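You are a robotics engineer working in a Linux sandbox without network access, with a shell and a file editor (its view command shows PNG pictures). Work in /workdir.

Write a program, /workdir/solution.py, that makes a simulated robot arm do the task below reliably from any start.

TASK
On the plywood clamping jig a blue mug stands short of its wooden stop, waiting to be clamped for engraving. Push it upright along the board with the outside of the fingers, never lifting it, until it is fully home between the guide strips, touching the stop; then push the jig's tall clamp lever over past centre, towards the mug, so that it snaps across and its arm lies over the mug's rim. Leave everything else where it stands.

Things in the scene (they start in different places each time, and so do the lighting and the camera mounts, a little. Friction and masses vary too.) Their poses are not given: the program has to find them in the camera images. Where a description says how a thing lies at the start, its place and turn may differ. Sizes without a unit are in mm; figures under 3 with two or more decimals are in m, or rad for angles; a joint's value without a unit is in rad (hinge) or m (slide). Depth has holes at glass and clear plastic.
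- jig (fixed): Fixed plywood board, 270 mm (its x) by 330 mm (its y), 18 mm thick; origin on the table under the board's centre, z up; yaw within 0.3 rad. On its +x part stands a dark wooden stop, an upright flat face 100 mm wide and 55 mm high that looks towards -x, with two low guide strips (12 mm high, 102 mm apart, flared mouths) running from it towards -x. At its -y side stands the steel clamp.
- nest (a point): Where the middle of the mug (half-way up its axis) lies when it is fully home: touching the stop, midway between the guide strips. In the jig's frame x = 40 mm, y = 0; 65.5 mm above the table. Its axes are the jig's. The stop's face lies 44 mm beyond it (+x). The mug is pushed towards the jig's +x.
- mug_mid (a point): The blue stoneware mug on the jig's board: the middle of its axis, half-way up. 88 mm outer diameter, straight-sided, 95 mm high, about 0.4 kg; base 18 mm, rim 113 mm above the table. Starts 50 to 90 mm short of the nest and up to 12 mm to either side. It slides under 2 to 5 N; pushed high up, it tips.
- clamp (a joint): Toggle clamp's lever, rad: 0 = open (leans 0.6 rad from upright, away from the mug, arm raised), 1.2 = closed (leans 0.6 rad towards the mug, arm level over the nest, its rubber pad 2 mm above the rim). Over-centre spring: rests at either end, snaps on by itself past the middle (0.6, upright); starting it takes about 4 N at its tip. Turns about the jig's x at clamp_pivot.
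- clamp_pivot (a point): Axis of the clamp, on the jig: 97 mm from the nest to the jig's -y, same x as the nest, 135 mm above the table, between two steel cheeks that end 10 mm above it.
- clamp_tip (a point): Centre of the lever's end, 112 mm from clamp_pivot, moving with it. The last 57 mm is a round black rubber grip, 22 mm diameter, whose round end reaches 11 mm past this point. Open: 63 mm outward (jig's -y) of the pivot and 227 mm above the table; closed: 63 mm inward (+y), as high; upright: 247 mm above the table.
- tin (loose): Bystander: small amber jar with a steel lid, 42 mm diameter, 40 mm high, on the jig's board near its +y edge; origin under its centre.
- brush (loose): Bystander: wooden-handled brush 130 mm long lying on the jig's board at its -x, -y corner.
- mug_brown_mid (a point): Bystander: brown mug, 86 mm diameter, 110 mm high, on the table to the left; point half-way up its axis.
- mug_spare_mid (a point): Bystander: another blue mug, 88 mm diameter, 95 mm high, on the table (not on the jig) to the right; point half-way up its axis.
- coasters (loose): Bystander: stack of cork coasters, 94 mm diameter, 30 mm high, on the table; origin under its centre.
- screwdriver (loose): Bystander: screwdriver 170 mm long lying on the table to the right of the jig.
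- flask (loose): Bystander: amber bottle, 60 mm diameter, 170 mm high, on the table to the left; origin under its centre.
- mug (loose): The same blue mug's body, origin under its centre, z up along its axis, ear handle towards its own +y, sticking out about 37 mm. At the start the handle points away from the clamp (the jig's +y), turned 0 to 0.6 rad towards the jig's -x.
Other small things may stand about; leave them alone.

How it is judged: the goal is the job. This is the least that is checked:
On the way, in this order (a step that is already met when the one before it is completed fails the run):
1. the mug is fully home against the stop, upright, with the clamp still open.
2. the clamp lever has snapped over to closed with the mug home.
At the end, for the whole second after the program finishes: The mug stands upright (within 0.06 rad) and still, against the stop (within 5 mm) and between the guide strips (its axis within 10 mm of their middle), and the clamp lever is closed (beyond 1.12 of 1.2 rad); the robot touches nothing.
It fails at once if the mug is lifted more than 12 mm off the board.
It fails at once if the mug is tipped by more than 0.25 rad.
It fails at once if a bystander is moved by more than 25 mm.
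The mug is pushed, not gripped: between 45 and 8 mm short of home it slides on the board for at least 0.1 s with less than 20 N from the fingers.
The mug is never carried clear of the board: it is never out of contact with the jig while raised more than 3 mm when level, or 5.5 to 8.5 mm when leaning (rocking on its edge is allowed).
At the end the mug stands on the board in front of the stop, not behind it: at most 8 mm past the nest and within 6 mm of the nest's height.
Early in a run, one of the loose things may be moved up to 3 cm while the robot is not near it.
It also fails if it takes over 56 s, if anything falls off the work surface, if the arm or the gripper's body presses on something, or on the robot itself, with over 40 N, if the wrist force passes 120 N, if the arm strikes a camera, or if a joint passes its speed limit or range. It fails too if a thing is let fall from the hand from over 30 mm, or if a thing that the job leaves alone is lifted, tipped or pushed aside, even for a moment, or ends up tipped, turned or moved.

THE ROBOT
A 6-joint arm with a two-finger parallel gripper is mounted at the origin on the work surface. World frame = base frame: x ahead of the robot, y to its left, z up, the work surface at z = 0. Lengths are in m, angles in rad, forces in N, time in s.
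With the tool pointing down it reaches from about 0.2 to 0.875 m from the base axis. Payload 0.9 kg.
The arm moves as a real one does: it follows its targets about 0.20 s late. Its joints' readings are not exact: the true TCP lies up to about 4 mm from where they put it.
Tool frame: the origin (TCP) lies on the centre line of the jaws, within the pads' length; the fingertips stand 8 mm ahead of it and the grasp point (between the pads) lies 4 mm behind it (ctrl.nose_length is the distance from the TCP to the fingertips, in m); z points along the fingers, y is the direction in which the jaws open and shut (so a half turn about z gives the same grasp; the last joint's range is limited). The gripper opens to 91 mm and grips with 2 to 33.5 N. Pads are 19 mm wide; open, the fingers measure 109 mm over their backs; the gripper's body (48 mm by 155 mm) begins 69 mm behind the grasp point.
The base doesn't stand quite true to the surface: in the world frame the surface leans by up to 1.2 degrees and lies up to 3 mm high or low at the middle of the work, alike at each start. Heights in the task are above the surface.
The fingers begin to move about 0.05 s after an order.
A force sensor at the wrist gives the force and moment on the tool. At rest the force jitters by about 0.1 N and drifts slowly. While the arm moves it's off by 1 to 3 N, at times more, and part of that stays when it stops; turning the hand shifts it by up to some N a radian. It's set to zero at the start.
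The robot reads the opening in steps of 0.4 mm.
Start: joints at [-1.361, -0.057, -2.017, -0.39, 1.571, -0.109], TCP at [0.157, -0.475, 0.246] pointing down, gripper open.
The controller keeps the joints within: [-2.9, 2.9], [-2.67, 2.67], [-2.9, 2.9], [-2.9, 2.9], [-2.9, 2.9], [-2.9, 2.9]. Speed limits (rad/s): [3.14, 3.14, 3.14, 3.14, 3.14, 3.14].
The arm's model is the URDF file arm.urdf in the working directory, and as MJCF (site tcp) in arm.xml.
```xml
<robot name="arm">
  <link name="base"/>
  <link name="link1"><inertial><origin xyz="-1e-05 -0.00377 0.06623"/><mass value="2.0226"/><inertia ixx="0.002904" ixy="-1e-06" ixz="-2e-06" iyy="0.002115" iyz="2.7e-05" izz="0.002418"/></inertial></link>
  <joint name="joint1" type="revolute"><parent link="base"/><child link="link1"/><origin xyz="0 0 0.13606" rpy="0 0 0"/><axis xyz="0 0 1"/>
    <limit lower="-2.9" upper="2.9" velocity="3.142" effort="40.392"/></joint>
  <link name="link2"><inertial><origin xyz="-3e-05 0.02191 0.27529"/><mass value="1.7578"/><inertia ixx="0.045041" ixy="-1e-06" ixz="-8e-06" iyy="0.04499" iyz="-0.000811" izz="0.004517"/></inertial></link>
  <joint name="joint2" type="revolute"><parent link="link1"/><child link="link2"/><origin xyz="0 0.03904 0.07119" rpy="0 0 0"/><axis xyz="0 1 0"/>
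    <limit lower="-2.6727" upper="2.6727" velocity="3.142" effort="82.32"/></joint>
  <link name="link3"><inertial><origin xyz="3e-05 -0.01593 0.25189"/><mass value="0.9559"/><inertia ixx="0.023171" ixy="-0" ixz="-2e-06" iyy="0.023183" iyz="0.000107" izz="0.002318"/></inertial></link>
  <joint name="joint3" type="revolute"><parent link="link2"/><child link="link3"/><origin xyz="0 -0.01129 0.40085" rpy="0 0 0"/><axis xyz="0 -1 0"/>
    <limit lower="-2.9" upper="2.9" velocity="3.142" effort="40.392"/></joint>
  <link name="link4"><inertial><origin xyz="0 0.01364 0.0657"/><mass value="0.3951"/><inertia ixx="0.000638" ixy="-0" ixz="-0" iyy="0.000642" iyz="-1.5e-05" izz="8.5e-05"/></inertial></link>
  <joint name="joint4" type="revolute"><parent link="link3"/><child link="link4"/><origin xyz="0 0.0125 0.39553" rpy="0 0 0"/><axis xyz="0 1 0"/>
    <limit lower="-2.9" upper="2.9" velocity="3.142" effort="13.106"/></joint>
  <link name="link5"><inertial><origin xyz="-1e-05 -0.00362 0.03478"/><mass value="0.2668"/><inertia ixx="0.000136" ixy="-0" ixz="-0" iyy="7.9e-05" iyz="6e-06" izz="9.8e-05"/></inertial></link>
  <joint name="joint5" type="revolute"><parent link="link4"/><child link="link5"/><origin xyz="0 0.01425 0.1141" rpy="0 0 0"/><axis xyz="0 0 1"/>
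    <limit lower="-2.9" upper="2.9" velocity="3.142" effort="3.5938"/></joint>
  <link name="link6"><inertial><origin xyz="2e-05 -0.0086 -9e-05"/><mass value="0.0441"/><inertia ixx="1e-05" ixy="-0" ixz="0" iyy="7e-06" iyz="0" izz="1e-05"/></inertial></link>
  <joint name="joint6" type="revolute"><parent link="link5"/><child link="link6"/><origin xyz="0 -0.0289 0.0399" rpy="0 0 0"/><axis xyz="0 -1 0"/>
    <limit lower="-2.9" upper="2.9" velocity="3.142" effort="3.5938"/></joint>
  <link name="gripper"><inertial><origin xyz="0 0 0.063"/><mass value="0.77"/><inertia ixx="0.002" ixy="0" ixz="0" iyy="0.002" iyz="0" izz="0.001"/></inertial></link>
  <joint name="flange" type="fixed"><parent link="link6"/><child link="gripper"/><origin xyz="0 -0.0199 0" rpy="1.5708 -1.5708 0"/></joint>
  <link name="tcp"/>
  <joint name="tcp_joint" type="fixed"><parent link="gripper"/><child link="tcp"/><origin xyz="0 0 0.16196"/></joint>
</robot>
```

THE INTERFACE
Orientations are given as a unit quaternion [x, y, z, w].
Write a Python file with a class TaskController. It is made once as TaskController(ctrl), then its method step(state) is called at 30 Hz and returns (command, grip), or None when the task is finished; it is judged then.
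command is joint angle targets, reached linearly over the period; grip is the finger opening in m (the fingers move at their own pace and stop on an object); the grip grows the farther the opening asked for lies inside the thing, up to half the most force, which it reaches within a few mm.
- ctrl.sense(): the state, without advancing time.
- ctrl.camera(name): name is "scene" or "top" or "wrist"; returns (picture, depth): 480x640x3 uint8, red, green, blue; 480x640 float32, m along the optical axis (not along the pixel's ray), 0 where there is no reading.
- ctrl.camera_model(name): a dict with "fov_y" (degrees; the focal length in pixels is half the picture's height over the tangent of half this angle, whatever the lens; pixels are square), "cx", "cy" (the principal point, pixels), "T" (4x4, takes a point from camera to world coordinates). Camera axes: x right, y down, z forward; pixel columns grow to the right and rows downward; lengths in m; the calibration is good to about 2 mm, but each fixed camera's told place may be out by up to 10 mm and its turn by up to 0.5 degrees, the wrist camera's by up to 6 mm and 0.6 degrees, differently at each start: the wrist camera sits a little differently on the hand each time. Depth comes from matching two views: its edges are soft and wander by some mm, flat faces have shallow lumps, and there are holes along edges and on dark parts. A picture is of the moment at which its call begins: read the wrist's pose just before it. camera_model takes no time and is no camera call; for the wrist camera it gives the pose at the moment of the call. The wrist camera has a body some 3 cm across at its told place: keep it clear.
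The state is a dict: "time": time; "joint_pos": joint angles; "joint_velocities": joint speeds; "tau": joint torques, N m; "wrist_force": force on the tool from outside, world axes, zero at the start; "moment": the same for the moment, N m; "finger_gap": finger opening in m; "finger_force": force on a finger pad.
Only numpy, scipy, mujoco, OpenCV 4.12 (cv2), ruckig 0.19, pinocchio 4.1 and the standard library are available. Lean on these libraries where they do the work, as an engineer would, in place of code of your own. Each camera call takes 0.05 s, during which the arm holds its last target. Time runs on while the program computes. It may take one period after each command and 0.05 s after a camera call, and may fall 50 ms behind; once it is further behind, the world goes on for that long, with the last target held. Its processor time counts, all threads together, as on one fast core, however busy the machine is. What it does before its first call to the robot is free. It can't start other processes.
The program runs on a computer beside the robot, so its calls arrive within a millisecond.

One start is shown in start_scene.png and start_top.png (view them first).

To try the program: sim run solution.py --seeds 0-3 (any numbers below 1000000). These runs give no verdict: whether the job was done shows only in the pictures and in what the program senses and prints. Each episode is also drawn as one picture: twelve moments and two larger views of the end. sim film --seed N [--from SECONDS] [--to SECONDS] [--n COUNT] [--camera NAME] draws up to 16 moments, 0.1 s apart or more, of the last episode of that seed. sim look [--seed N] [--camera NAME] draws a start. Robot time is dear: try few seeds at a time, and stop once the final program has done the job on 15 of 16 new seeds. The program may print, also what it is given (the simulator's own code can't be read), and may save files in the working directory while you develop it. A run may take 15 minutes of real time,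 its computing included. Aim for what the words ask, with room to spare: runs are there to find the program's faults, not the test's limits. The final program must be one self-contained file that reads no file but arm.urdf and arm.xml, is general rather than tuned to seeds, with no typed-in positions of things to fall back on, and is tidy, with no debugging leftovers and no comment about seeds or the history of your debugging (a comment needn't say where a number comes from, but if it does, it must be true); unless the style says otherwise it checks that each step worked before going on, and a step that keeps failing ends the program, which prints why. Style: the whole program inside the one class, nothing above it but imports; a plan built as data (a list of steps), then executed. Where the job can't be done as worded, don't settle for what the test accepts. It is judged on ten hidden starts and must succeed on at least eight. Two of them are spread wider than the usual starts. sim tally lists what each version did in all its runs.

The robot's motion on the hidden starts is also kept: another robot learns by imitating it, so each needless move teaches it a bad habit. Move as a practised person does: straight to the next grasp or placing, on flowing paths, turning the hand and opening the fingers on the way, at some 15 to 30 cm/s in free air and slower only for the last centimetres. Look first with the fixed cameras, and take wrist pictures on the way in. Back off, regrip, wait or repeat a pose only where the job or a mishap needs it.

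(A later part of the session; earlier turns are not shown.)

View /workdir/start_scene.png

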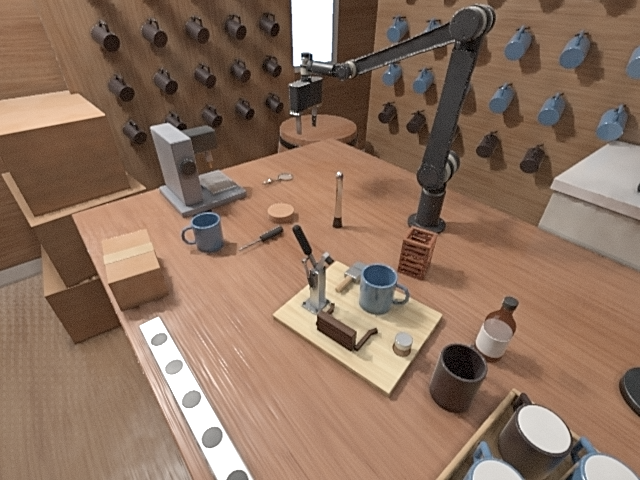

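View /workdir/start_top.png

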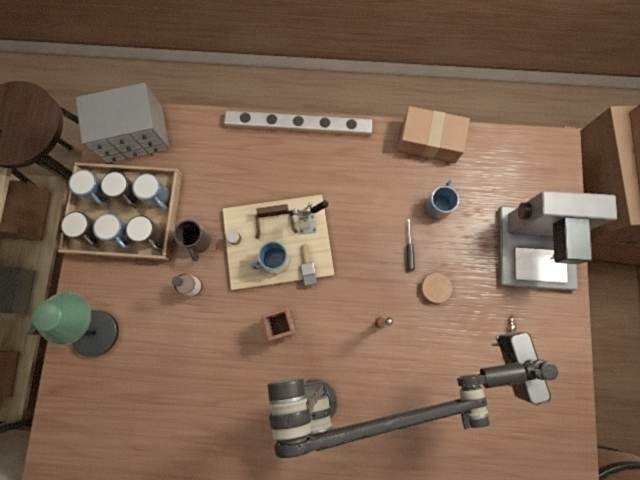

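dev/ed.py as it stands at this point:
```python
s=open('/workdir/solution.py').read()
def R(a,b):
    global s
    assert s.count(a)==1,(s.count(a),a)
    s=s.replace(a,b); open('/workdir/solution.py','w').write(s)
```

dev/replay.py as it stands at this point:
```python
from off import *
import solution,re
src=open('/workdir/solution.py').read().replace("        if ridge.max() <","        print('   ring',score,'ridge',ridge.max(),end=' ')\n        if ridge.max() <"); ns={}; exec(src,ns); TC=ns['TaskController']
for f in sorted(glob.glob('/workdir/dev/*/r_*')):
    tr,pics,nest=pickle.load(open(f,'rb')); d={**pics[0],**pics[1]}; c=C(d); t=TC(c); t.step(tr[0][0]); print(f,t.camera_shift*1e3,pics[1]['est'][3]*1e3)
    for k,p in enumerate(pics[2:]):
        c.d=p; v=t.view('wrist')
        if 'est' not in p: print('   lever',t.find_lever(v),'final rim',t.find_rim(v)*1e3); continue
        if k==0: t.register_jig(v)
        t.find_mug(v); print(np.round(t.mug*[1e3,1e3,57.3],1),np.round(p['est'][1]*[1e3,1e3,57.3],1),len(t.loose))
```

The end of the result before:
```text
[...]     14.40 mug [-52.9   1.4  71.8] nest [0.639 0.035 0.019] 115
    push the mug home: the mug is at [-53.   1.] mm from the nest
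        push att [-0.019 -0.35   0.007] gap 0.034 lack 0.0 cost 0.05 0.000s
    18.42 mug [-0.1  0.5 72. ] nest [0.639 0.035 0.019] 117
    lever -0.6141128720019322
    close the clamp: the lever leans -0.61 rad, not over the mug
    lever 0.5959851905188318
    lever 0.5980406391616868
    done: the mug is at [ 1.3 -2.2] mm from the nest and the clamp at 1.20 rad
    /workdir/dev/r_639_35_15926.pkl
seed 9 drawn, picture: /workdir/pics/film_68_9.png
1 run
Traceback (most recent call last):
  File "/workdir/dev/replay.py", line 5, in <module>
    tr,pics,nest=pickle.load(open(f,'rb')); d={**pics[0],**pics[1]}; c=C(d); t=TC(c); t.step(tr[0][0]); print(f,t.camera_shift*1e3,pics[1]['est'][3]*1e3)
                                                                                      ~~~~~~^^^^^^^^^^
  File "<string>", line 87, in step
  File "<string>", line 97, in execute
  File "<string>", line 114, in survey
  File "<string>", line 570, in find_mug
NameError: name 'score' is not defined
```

```bash
cd /workdir; sed -i "s/'   ring',score,'ridge'/'ridge'/" dev/replay.py; python3 dev/replay.py | grep lever; sim run solution.py --seeds 7100-7107
```

```text
   lever 0.5909053651708724 final rim [-1.268 -1.242]
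   lever 0.591735120181081 final rim [-1.22  -3.801]
   lever 0.5862450986006384 final rim [ 1.788 -2.743]
   lever 0.5839654894849129 final rim [-0.618 -2.797]
   lever 0.5864783899305248 final rim [1.074 0.492]
   lever 0.5896477030717362 final rim [-2.495  0.101]
   lever 0.5908261047038077 final rim [0.802 0.743]
   lever 0.5777081690528512 final rim [-2.78  -0.412]
   lever 0.6003050606121667 final rim [-0.485 -1.981]
   lever 0.6005816378439366 final rim [-1.079 -1.521]
   lever 0.5797260577916865 final rim [-2.881 -2.935]
   lever 0.5886548728056358 final rim [ 0.772 -4.803]
   lever 0.5900662656801312 final rim [ 0.434 -3.695]
   lever 0.5967002628536067 final rim [-0.852 -1.679]
   lever 0.5916115556862991 final rim [ 0.667 -2.918]
   lever 0.5849446812990762 final rim [-1.395 -1.975]
   lever 0.59129132269595 final rim [-0.094  0.247]
seed 7100: ran (15.63 s, 0.15 s of it while the program computed)
  peaks (forces smoothed over 0.04 s; joint_speed as a share of its limit): {'wrist_N': 17.69, 'joint_speed': 0.21}
  printed:
    done: the mug is at [-0.4 -3.1] mm from the nest and the clamp at 1.19 rad
seed 7101: ran (12.97 s, 0.2 s of it while the program computed)
  peaks (forces smoothed over 0.04 s; joint_speed as a share of its limit): {'wrist_N': 14.43, 'joint_speed': 0.27}
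  printed:
    done: the mug is at [-1.4 -1.4] mm from the nest and the clamp at 1.19 rad
seed 7102: ran (16.07 s, 0.22 s of it while the program computed)
  peaks (forces smoothed over 0.04 s; joint_speed as a share of its limit): {'wrist_N': 14.71, 'joint_speed': 0.31}
  printed:
    done: the mug is at [-0.4 -0.5] mm from the nest and the clamp at 1.19 rad
seed 7103: ran (12.56 s, 0.16 s of it while the program computed)
  peaks (forces smoothed over 0.04 s; joint_speed as a share of its limit): {'wrist_N': 15.62, 'joint_speed': 0.28}
  printed:
    done: the mug is at [-0.9 -3.2] mm from the nest and the clamp at 1.18 rad
seed 7104: ran (11.85 s, 0.25 s of it while the program computed)
  peaks (forces smoothed over 0.04 s; joint_speed as a share of its limit): {'wrist_N': 15.26, 'joint_speed': 0.23}
  printed:
    done: the mug is at [ 2.6 -4.5] mm from the nest and the clamp at 1.19 rad
seed 7105: ran (12.98 s, 0.22 s of it while the program computed)
  peaks (forces smoothed over 0.04 s; joint_speed as a share of its limit): {'wrist_N': 14.85, 'joint_speed': 0.54}
  printed:
    done: the mug is at [-0.2 -0.3] mm from the nest and the clamp at 1.18 rad
seed 7106: ran (17.27 s, 0.12 s of it while the program computed)
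  peaks (forces smoothed over 0.04 s; joint_speed as a share of its limit): {'wrist_N': 14.55, 'joint_speed': 0.28}
  printed:
    done: the mug is at [-3.1  1.5] mm from the nest and the clamp at 1.20 rad
seed 7107: ran (12.06 s, 0.16 s of it while the program computed)
  peaks (forces smoothed over 0.04 s; joint_speed as a share of its limit): {'wrist_N': 17.44, 'joint_speed': 0.2}
  printed:
    done: the mug is at [-2.  -1.5] mm from the nest and the clamp at 1.19 rad
seed 7100 drawn, picture: /workdir/pics/film_76_7100.png
seed 7101 drawn, picture: /workdir/pics/film_76_7101.png
seed 7102 drawn, picture: /workdir/pics/film_76_7102.png
seed 7103 drawn, picture: /workdir/pics/film_76_7103.png
seed 7104 drawn, picture: /workdir/pics/film_76_7104.png
seed 7105 drawn, picture: /workdir/pics/film_76_7105.png
seed 7106 drawn, picture: /workdir/pics/film_76_7106.png
seed 7107 drawn, picture: /workdir/pics/film_76_7107.png
8 run
```

```bash
cd /workdir; sed -i "s/if 'est' not in p: print/if 'est' not in p: t.register_jig(v); print/" dev/replay.py; python3 dev/replay.py | grep lever
```

View /workdir/pics/film_76_7106.png

```text
   lever 0.5949578008865177 final rim [ 0.251 -0.779]
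   lever 0.5906745412267811 final rim [ 0.349 -3.361]
   lever 0.5983470744066475 final rim [ 1.002 -1.334]
   lever 0.5960202915755537 final rim [ 1.008 -1.82 ]
   lever 0.5932454199173489 final rim [0.379 0.929]
   lever 0.594806091596165 final rim [0.051 0.536]
   lever 0.5972104319587503 final rim [0.48  1.461]
   lever 0.5935095660339771 final rim [0.005 1.146]
   lever 0.6048741003358908 final rim [ 0.863 -0.774]
   lever 0.599034514194958 final rim [ 0.469 -1.665]
   lever 0.5977355742691302 final rim [ 0.149 -0.639]
   lever 0.596438709600168 final rim [ 0.51  -3.933]
   lever 0.5952043248110184 final rim [-0.312 -2.727]
   lever 0.5939514501572589 final rim [ 1.096 -1.677]
   lever 0.5965037847834036 final rim [ 0.731 -1.967]
   lever 0.5944924293379414 final rim [ 0.02  -0.926]
   lever 0.5948303482662007 final rim [0.216 0.793]
```

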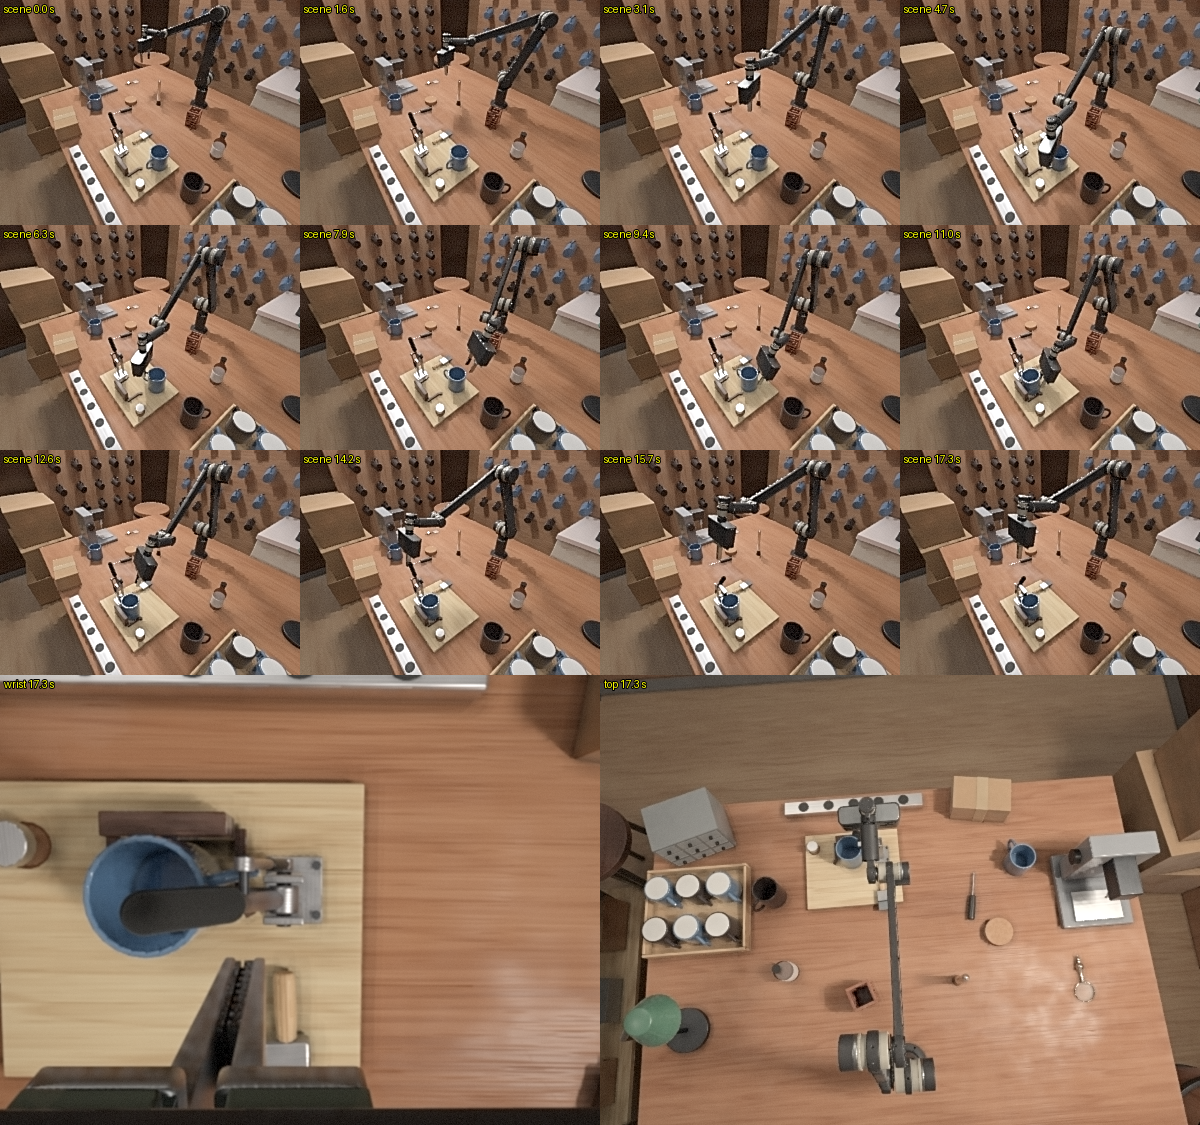

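```bash
cd /workdir; python3 - <<'E'
import sys; sys.path.insert(0,'dev')
from ed import R
R('''        centre = self.find_rim(view)
        self.require''','''        self.register_jig(view)
        centre = self.find_rim(view)
        self.require''')
E
sim run solution.py --seeds 52000-52007 | grep -v "drawn\|printed"
```

```bash
cd /workdir; sim run solution.py --seeds 52008-52015 | grep -v "drawn\|printed"; python3 - <<'E'
import glob,cv2,numpy as np
fs=sorted(glob.glob('pics/film_*_520??.png'),key=lambda f:f[-9:])
t=[]
for f in fs:
    i=cv2.imread(f); a=cv2.resize(i[60:225,60:280],(330,248),interpolation=cv2.INTER_CUBIC); b=cv2.resize(i[510:675,960:1180],(330,248),interpolation=cv2.INTER_CUBIC); c=cv2.resize(i[675:,:600],(330,248),interpolation=cv2.INTER_AREA)
    t.append(np.hstack([a,b,c]))
cv2.imwrite('dev/d.png',np.vstack([np.hstack(t[i:i+2]) for i in range(0,16,2)]))
E
sim tally | tail -8
```

View /workdir/dev/d.png

```text
seed 52000: ran (11.81 s, 0.14 s of it while the program computed)
  peaks (forces smoothed over 0.04 s; joint_speed as a share of its limit): {'wrist_N': 15.54, 'joint_speed': 0.37}
    done: the mug is at [-0.1 -2.3] mm from the nest and the clamp at 1.20 rad
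seed 52001: ran (13.24 s, 0.17 s of it while the program computed)
  peaks (forces smoothed over 0.04 s; joint_speed as a share of its limit): {'wrist_N': 11.66, 'joint_speed': 0.32}
    done: the mug is at [ 0.5 -2.7] mm from the nest and the clamp at 1.20 rad
seed 52002: ran (14.76 s, 0.24 s of it while the program computed)
  peaks (forces smoothed over 0.04 s; joint_speed as a share of its limit): {'wrist_N': 15.64, 'joint_speed': 0.35}
    done: the mug is at [ 0.1 -3.8] mm from the nest and the clamp at 1.19 rad
seed 52003: ran (12.61 s, 0.17 s of it while the program computed)
  peaks (forces smoothed over 0.04 s; joint_speed as a share of its limit): {'wrist_N': 13.76, 'joint_speed': 0.24}
    done: the mug is at [-0.3 -1.6] mm from the nest and the clamp at 1.19 rad
seed 52004: ran (16.27 s, 0.25 s of it while the program computed)
  peaks (forces smoothed over 0.04 s; joint_speed as a share of its limit): {'wrist_N': 16.49, 'joint_speed': 0.53}
    done: the mug is at [-0.1 -5.2] mm from the nest and the clamp at 1.19 rad
seed 52005: ran (17.07 s, 0.26 s of it while the program computed)
  peaks (forces smoothed over 0.04 s; joint_speed as a share of its limit): {'wrist_N': 17.39, 'joint_speed': 0.27}
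    done: the mug is at [ 0.4 -3.2] mm from the nest and the clamp at 1.20 rad
seed 52006: ran (16.2 s, 0.22 s of it while the program computed)
  peaks (forces smoothed over 0.04 s; joint_speed as a share of its limit): {'wrist_N': 11.75, 'joint_speed': 0.5}
    done: the mug is at [ 0.3 -3.4] mm from the nest and the clamp at 1.20 rad
seed 52007: ran (11.37 s, 0.14 s of it while the program computed)
  peaks (forces smoothed over 0.04 s; joint_speed as a share of its limit): {'wrist_N': 14.39, 'joint_speed': 0.2}
    done: the mug is at [-0.1 -4.3] mm from the nest and the clamp at 1.19 rad
8 run
```

```text
seed 52008: ran (11.35 s, 0.12 s of it while the program computed)
  peaks (forces smoothed over 0.04 s; joint_speed as a share of its limit): {'wrist_N': 12.75, 'joint_speed': 0.36}
    done: the mug is at [ 0.5 -2.7] mm from the nest and the clamp at 1.20 rad
seed 52009: ran (11.57 s, 0.14 s of it while the program computed)
  peaks (forces smoothed over 0.04 s; joint_speed as a share of its limit): {'wrist_N': 15.24, 'joint_speed': 0.21}
    done: the mug is at [ 0.2 -1.6] mm from the nest and the clamp at 1.20 rad
seed 52010: ran (11.56 s, 0.09 s of it while the program computed)
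  peaks (forces smoothed over 0.04 s; joint_speed as a share of its limit): {'wrist_N': 13.23, 'joint_speed': 0.25}
    done: the mug is at [0.1 1.4] mm from the nest and the clamp at 1.19 rad
seed 52011: ran (11.55 s, 0.08 s of it while the program computed)
  peaks (forces smoothed over 0.04 s; joint_speed as a share of its limit): {'wrist_N': 11.69, 'joint_speed': 0.32}
    done: the mug is at [ 0.7 -0.2] mm from the nest and the clamp at 1.20 rad
seed 52012: ran (16.7 s, 0.12 s of it while the program computed)
  peaks (forces smoothed over 0.04 s; joint_speed as a share of its limit): {'wrist_N': 13.37, 'joint_speed': 0.27}
    done: the mug is at [-0.  -2.1] mm from the nest and the clamp at 1.20 rad
seed 52013: ran (12.04 s, 0.14 s of it while the program computed)
  peaks (forces smoothed over 0.04 s; joint_speed as a share of its limit): {'wrist_N': 15.21, 'joint_speed': 0.24}
    done: the mug is at [ 0.4 -0.2] mm from the nest and the clamp at 1.20 rad
seed 52014: ran (15.24 s, 0.16 s of it while the program computed)
  peaks (forces smoothed over 0.04 s; joint_speed as a share of its limit): {'wrist_N': 13.84, 'joint_speed': 0.36}
    done: the mug is at [-0.5 -4.1] mm from the nest and the clamp at 1.20 rad
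seed 52015: ran (17.12 s, 0.17 s of it while the program computed)
  peaks (forces smoothed over 0.04 s; joint_speed as a share of its limit): {'wrist_N': 15.49, 'joint_speed': 0.28}
    done: the mug is at [ 0.3 -1.5] mm from the nest and the clamp at 1.19 rad
8 run
version 5, dev/logged.py: 1 runs, on seeds 3; peak wrist force 16 N, highest fall 0 mm, largest shift of a thing to be left alone 0 mm
version 6, dev/logged.py: 4 runs, on seeds 0-2,4; peak wrist force 17 N, highest fall 0 mm, largest shift of a thing to be left alone 0 mm
version 7, dev/grab.py: 36 runs, on seeds 12-47; peak wrist force 0 N, highest fall 0 mm, largest shift of a thing to be left alone 0 mm
version 8, dev/logged.py: 6 runs, on seeds 5-10; peak wrist force 16 N, highest fall 0 mm, largest shift of a thing to be left alone 0 mm
version 9, dev/logged.py: 6 runs, on seeds 38-43; peak wrist force 17 N, highest fall 0 mm, largest shift of a thing to be left alone 0 mm
version 10, dev/inject.py: 1 runs, on seeds 9; peak wrist force 16 N, highest fall 0 mm, largest shift of a thing to be left alone 0 mm
version 11, solution.py: 8 runs, on seeds 7100-7107; peak wrist force 18 N, highest fall 0 mm, largest shift of a thing to be left alone 0 mm
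version 12, solution.py as it stands: 16 runs, on seeds 52000-52015; peak wrist force 17 N, highest fall 0 mm, largest shift of a thing to be left alone 0 mm
```

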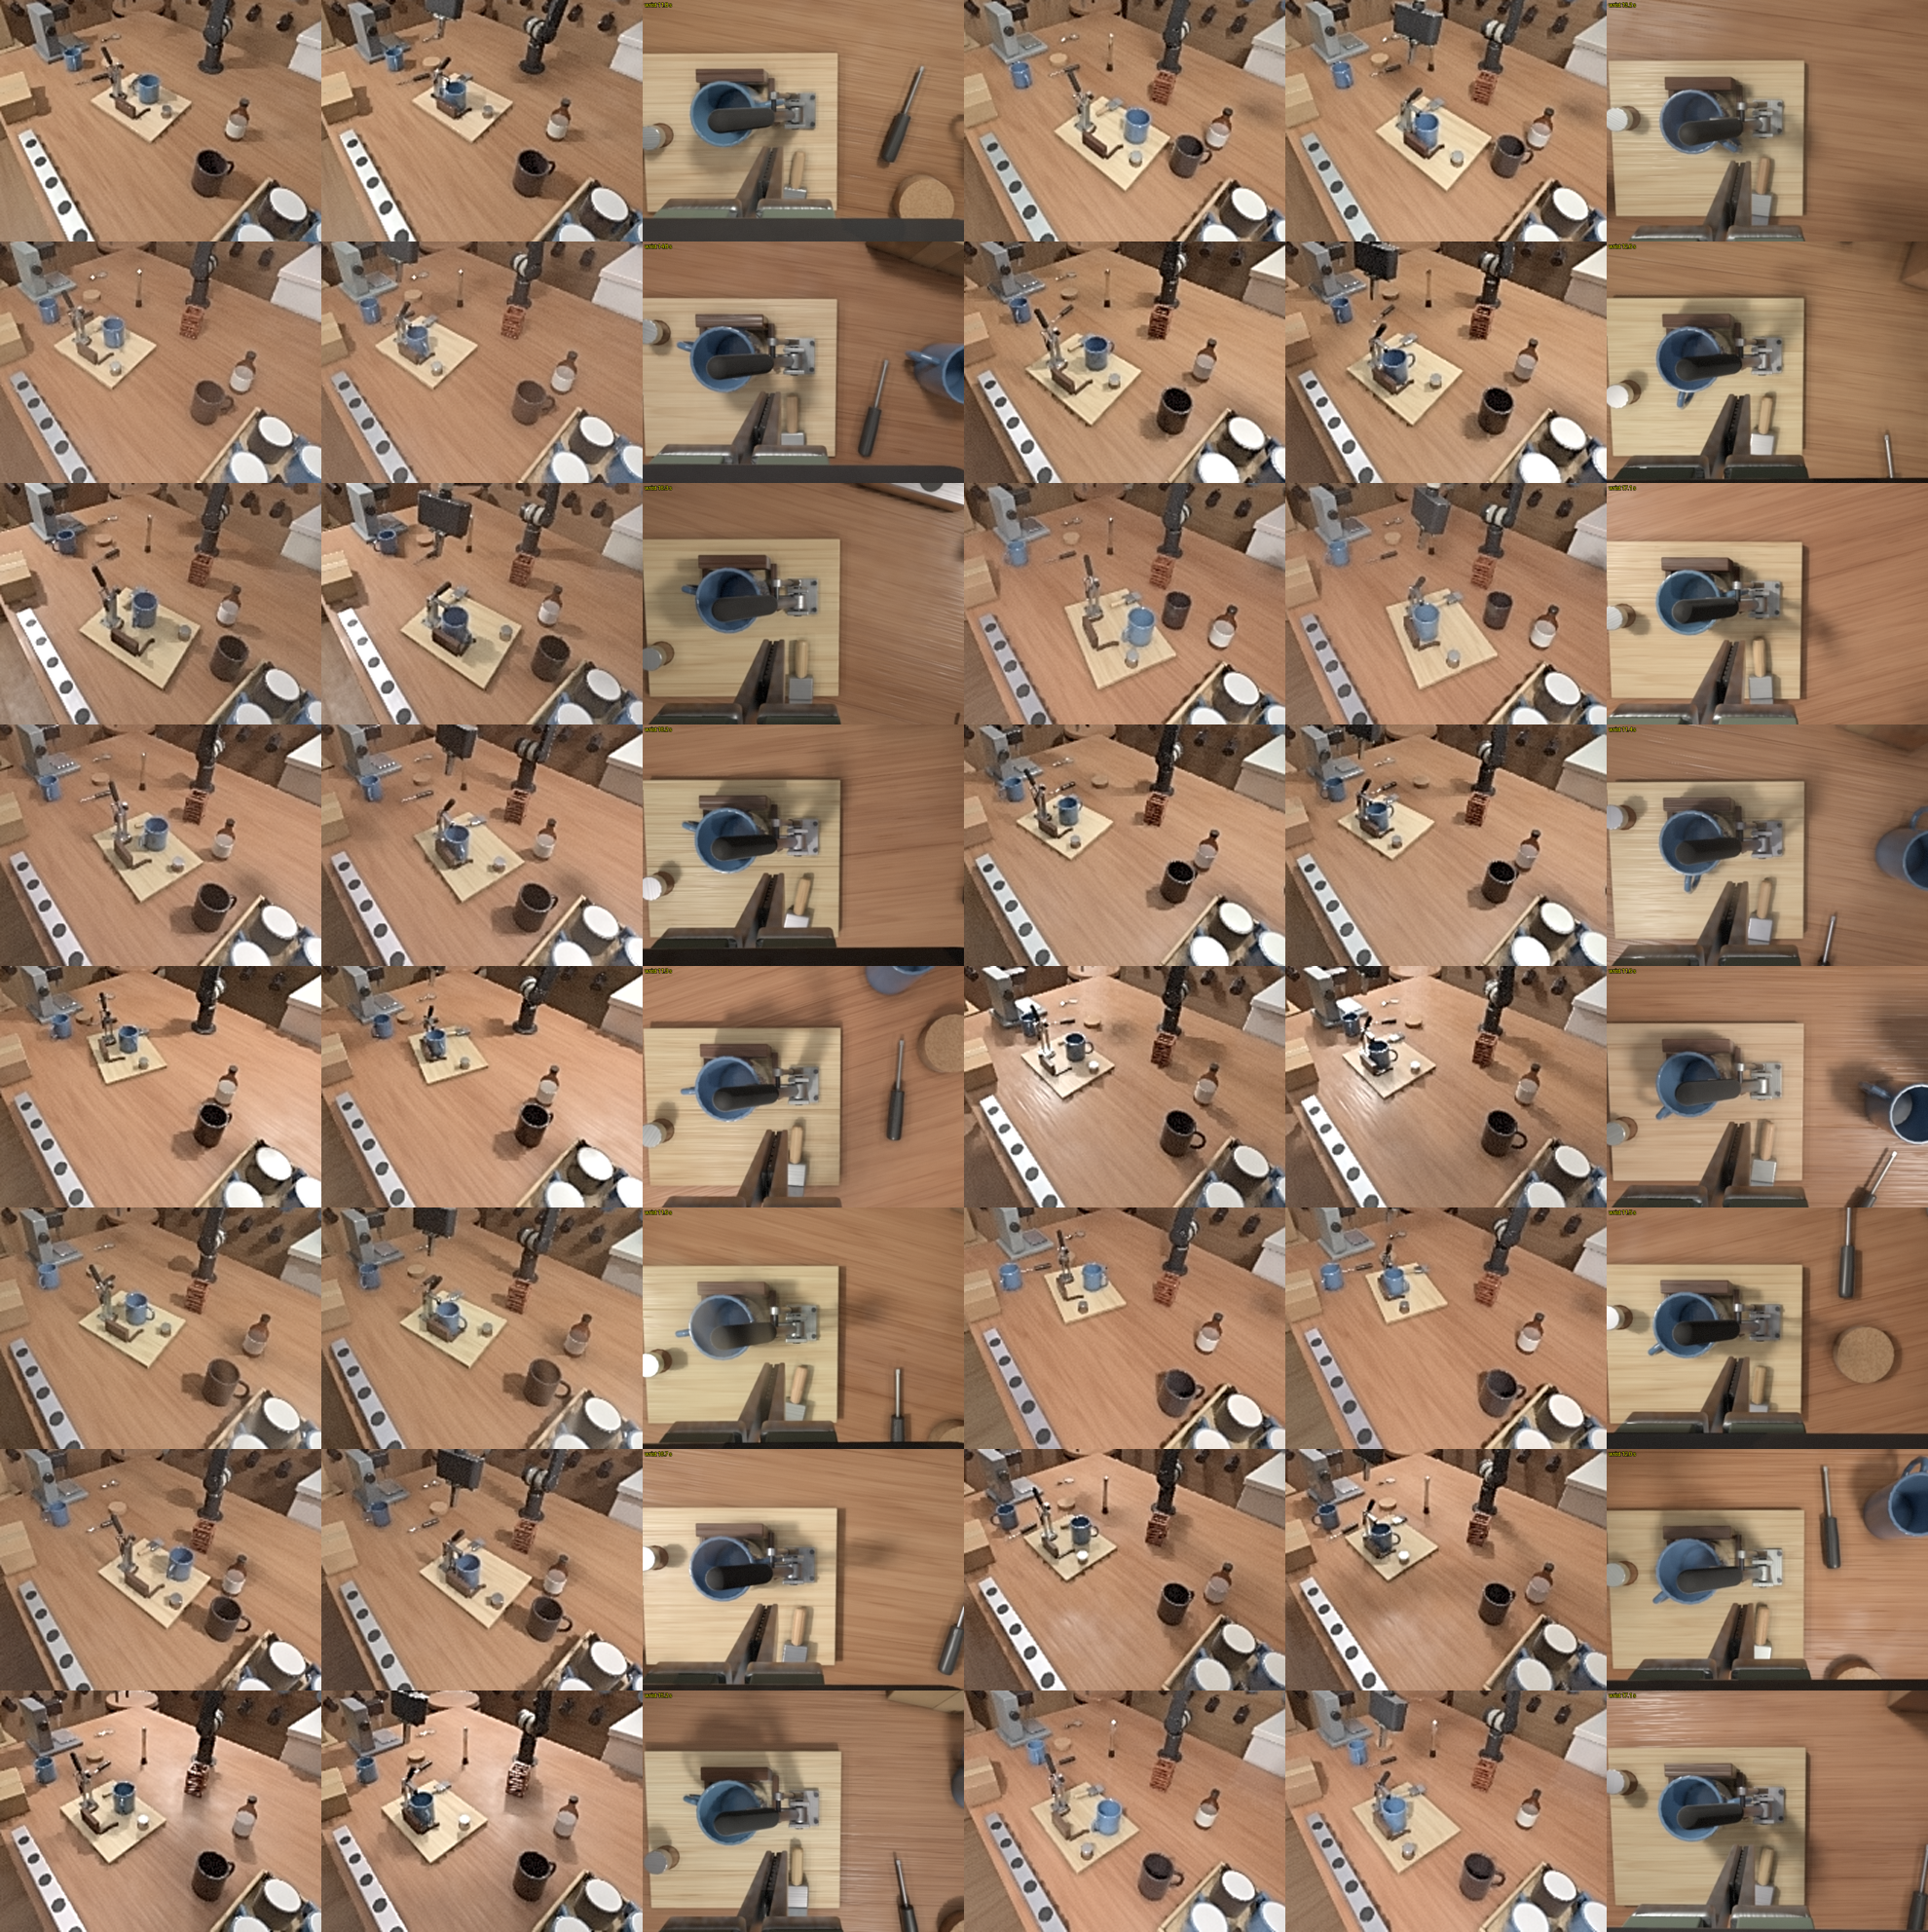

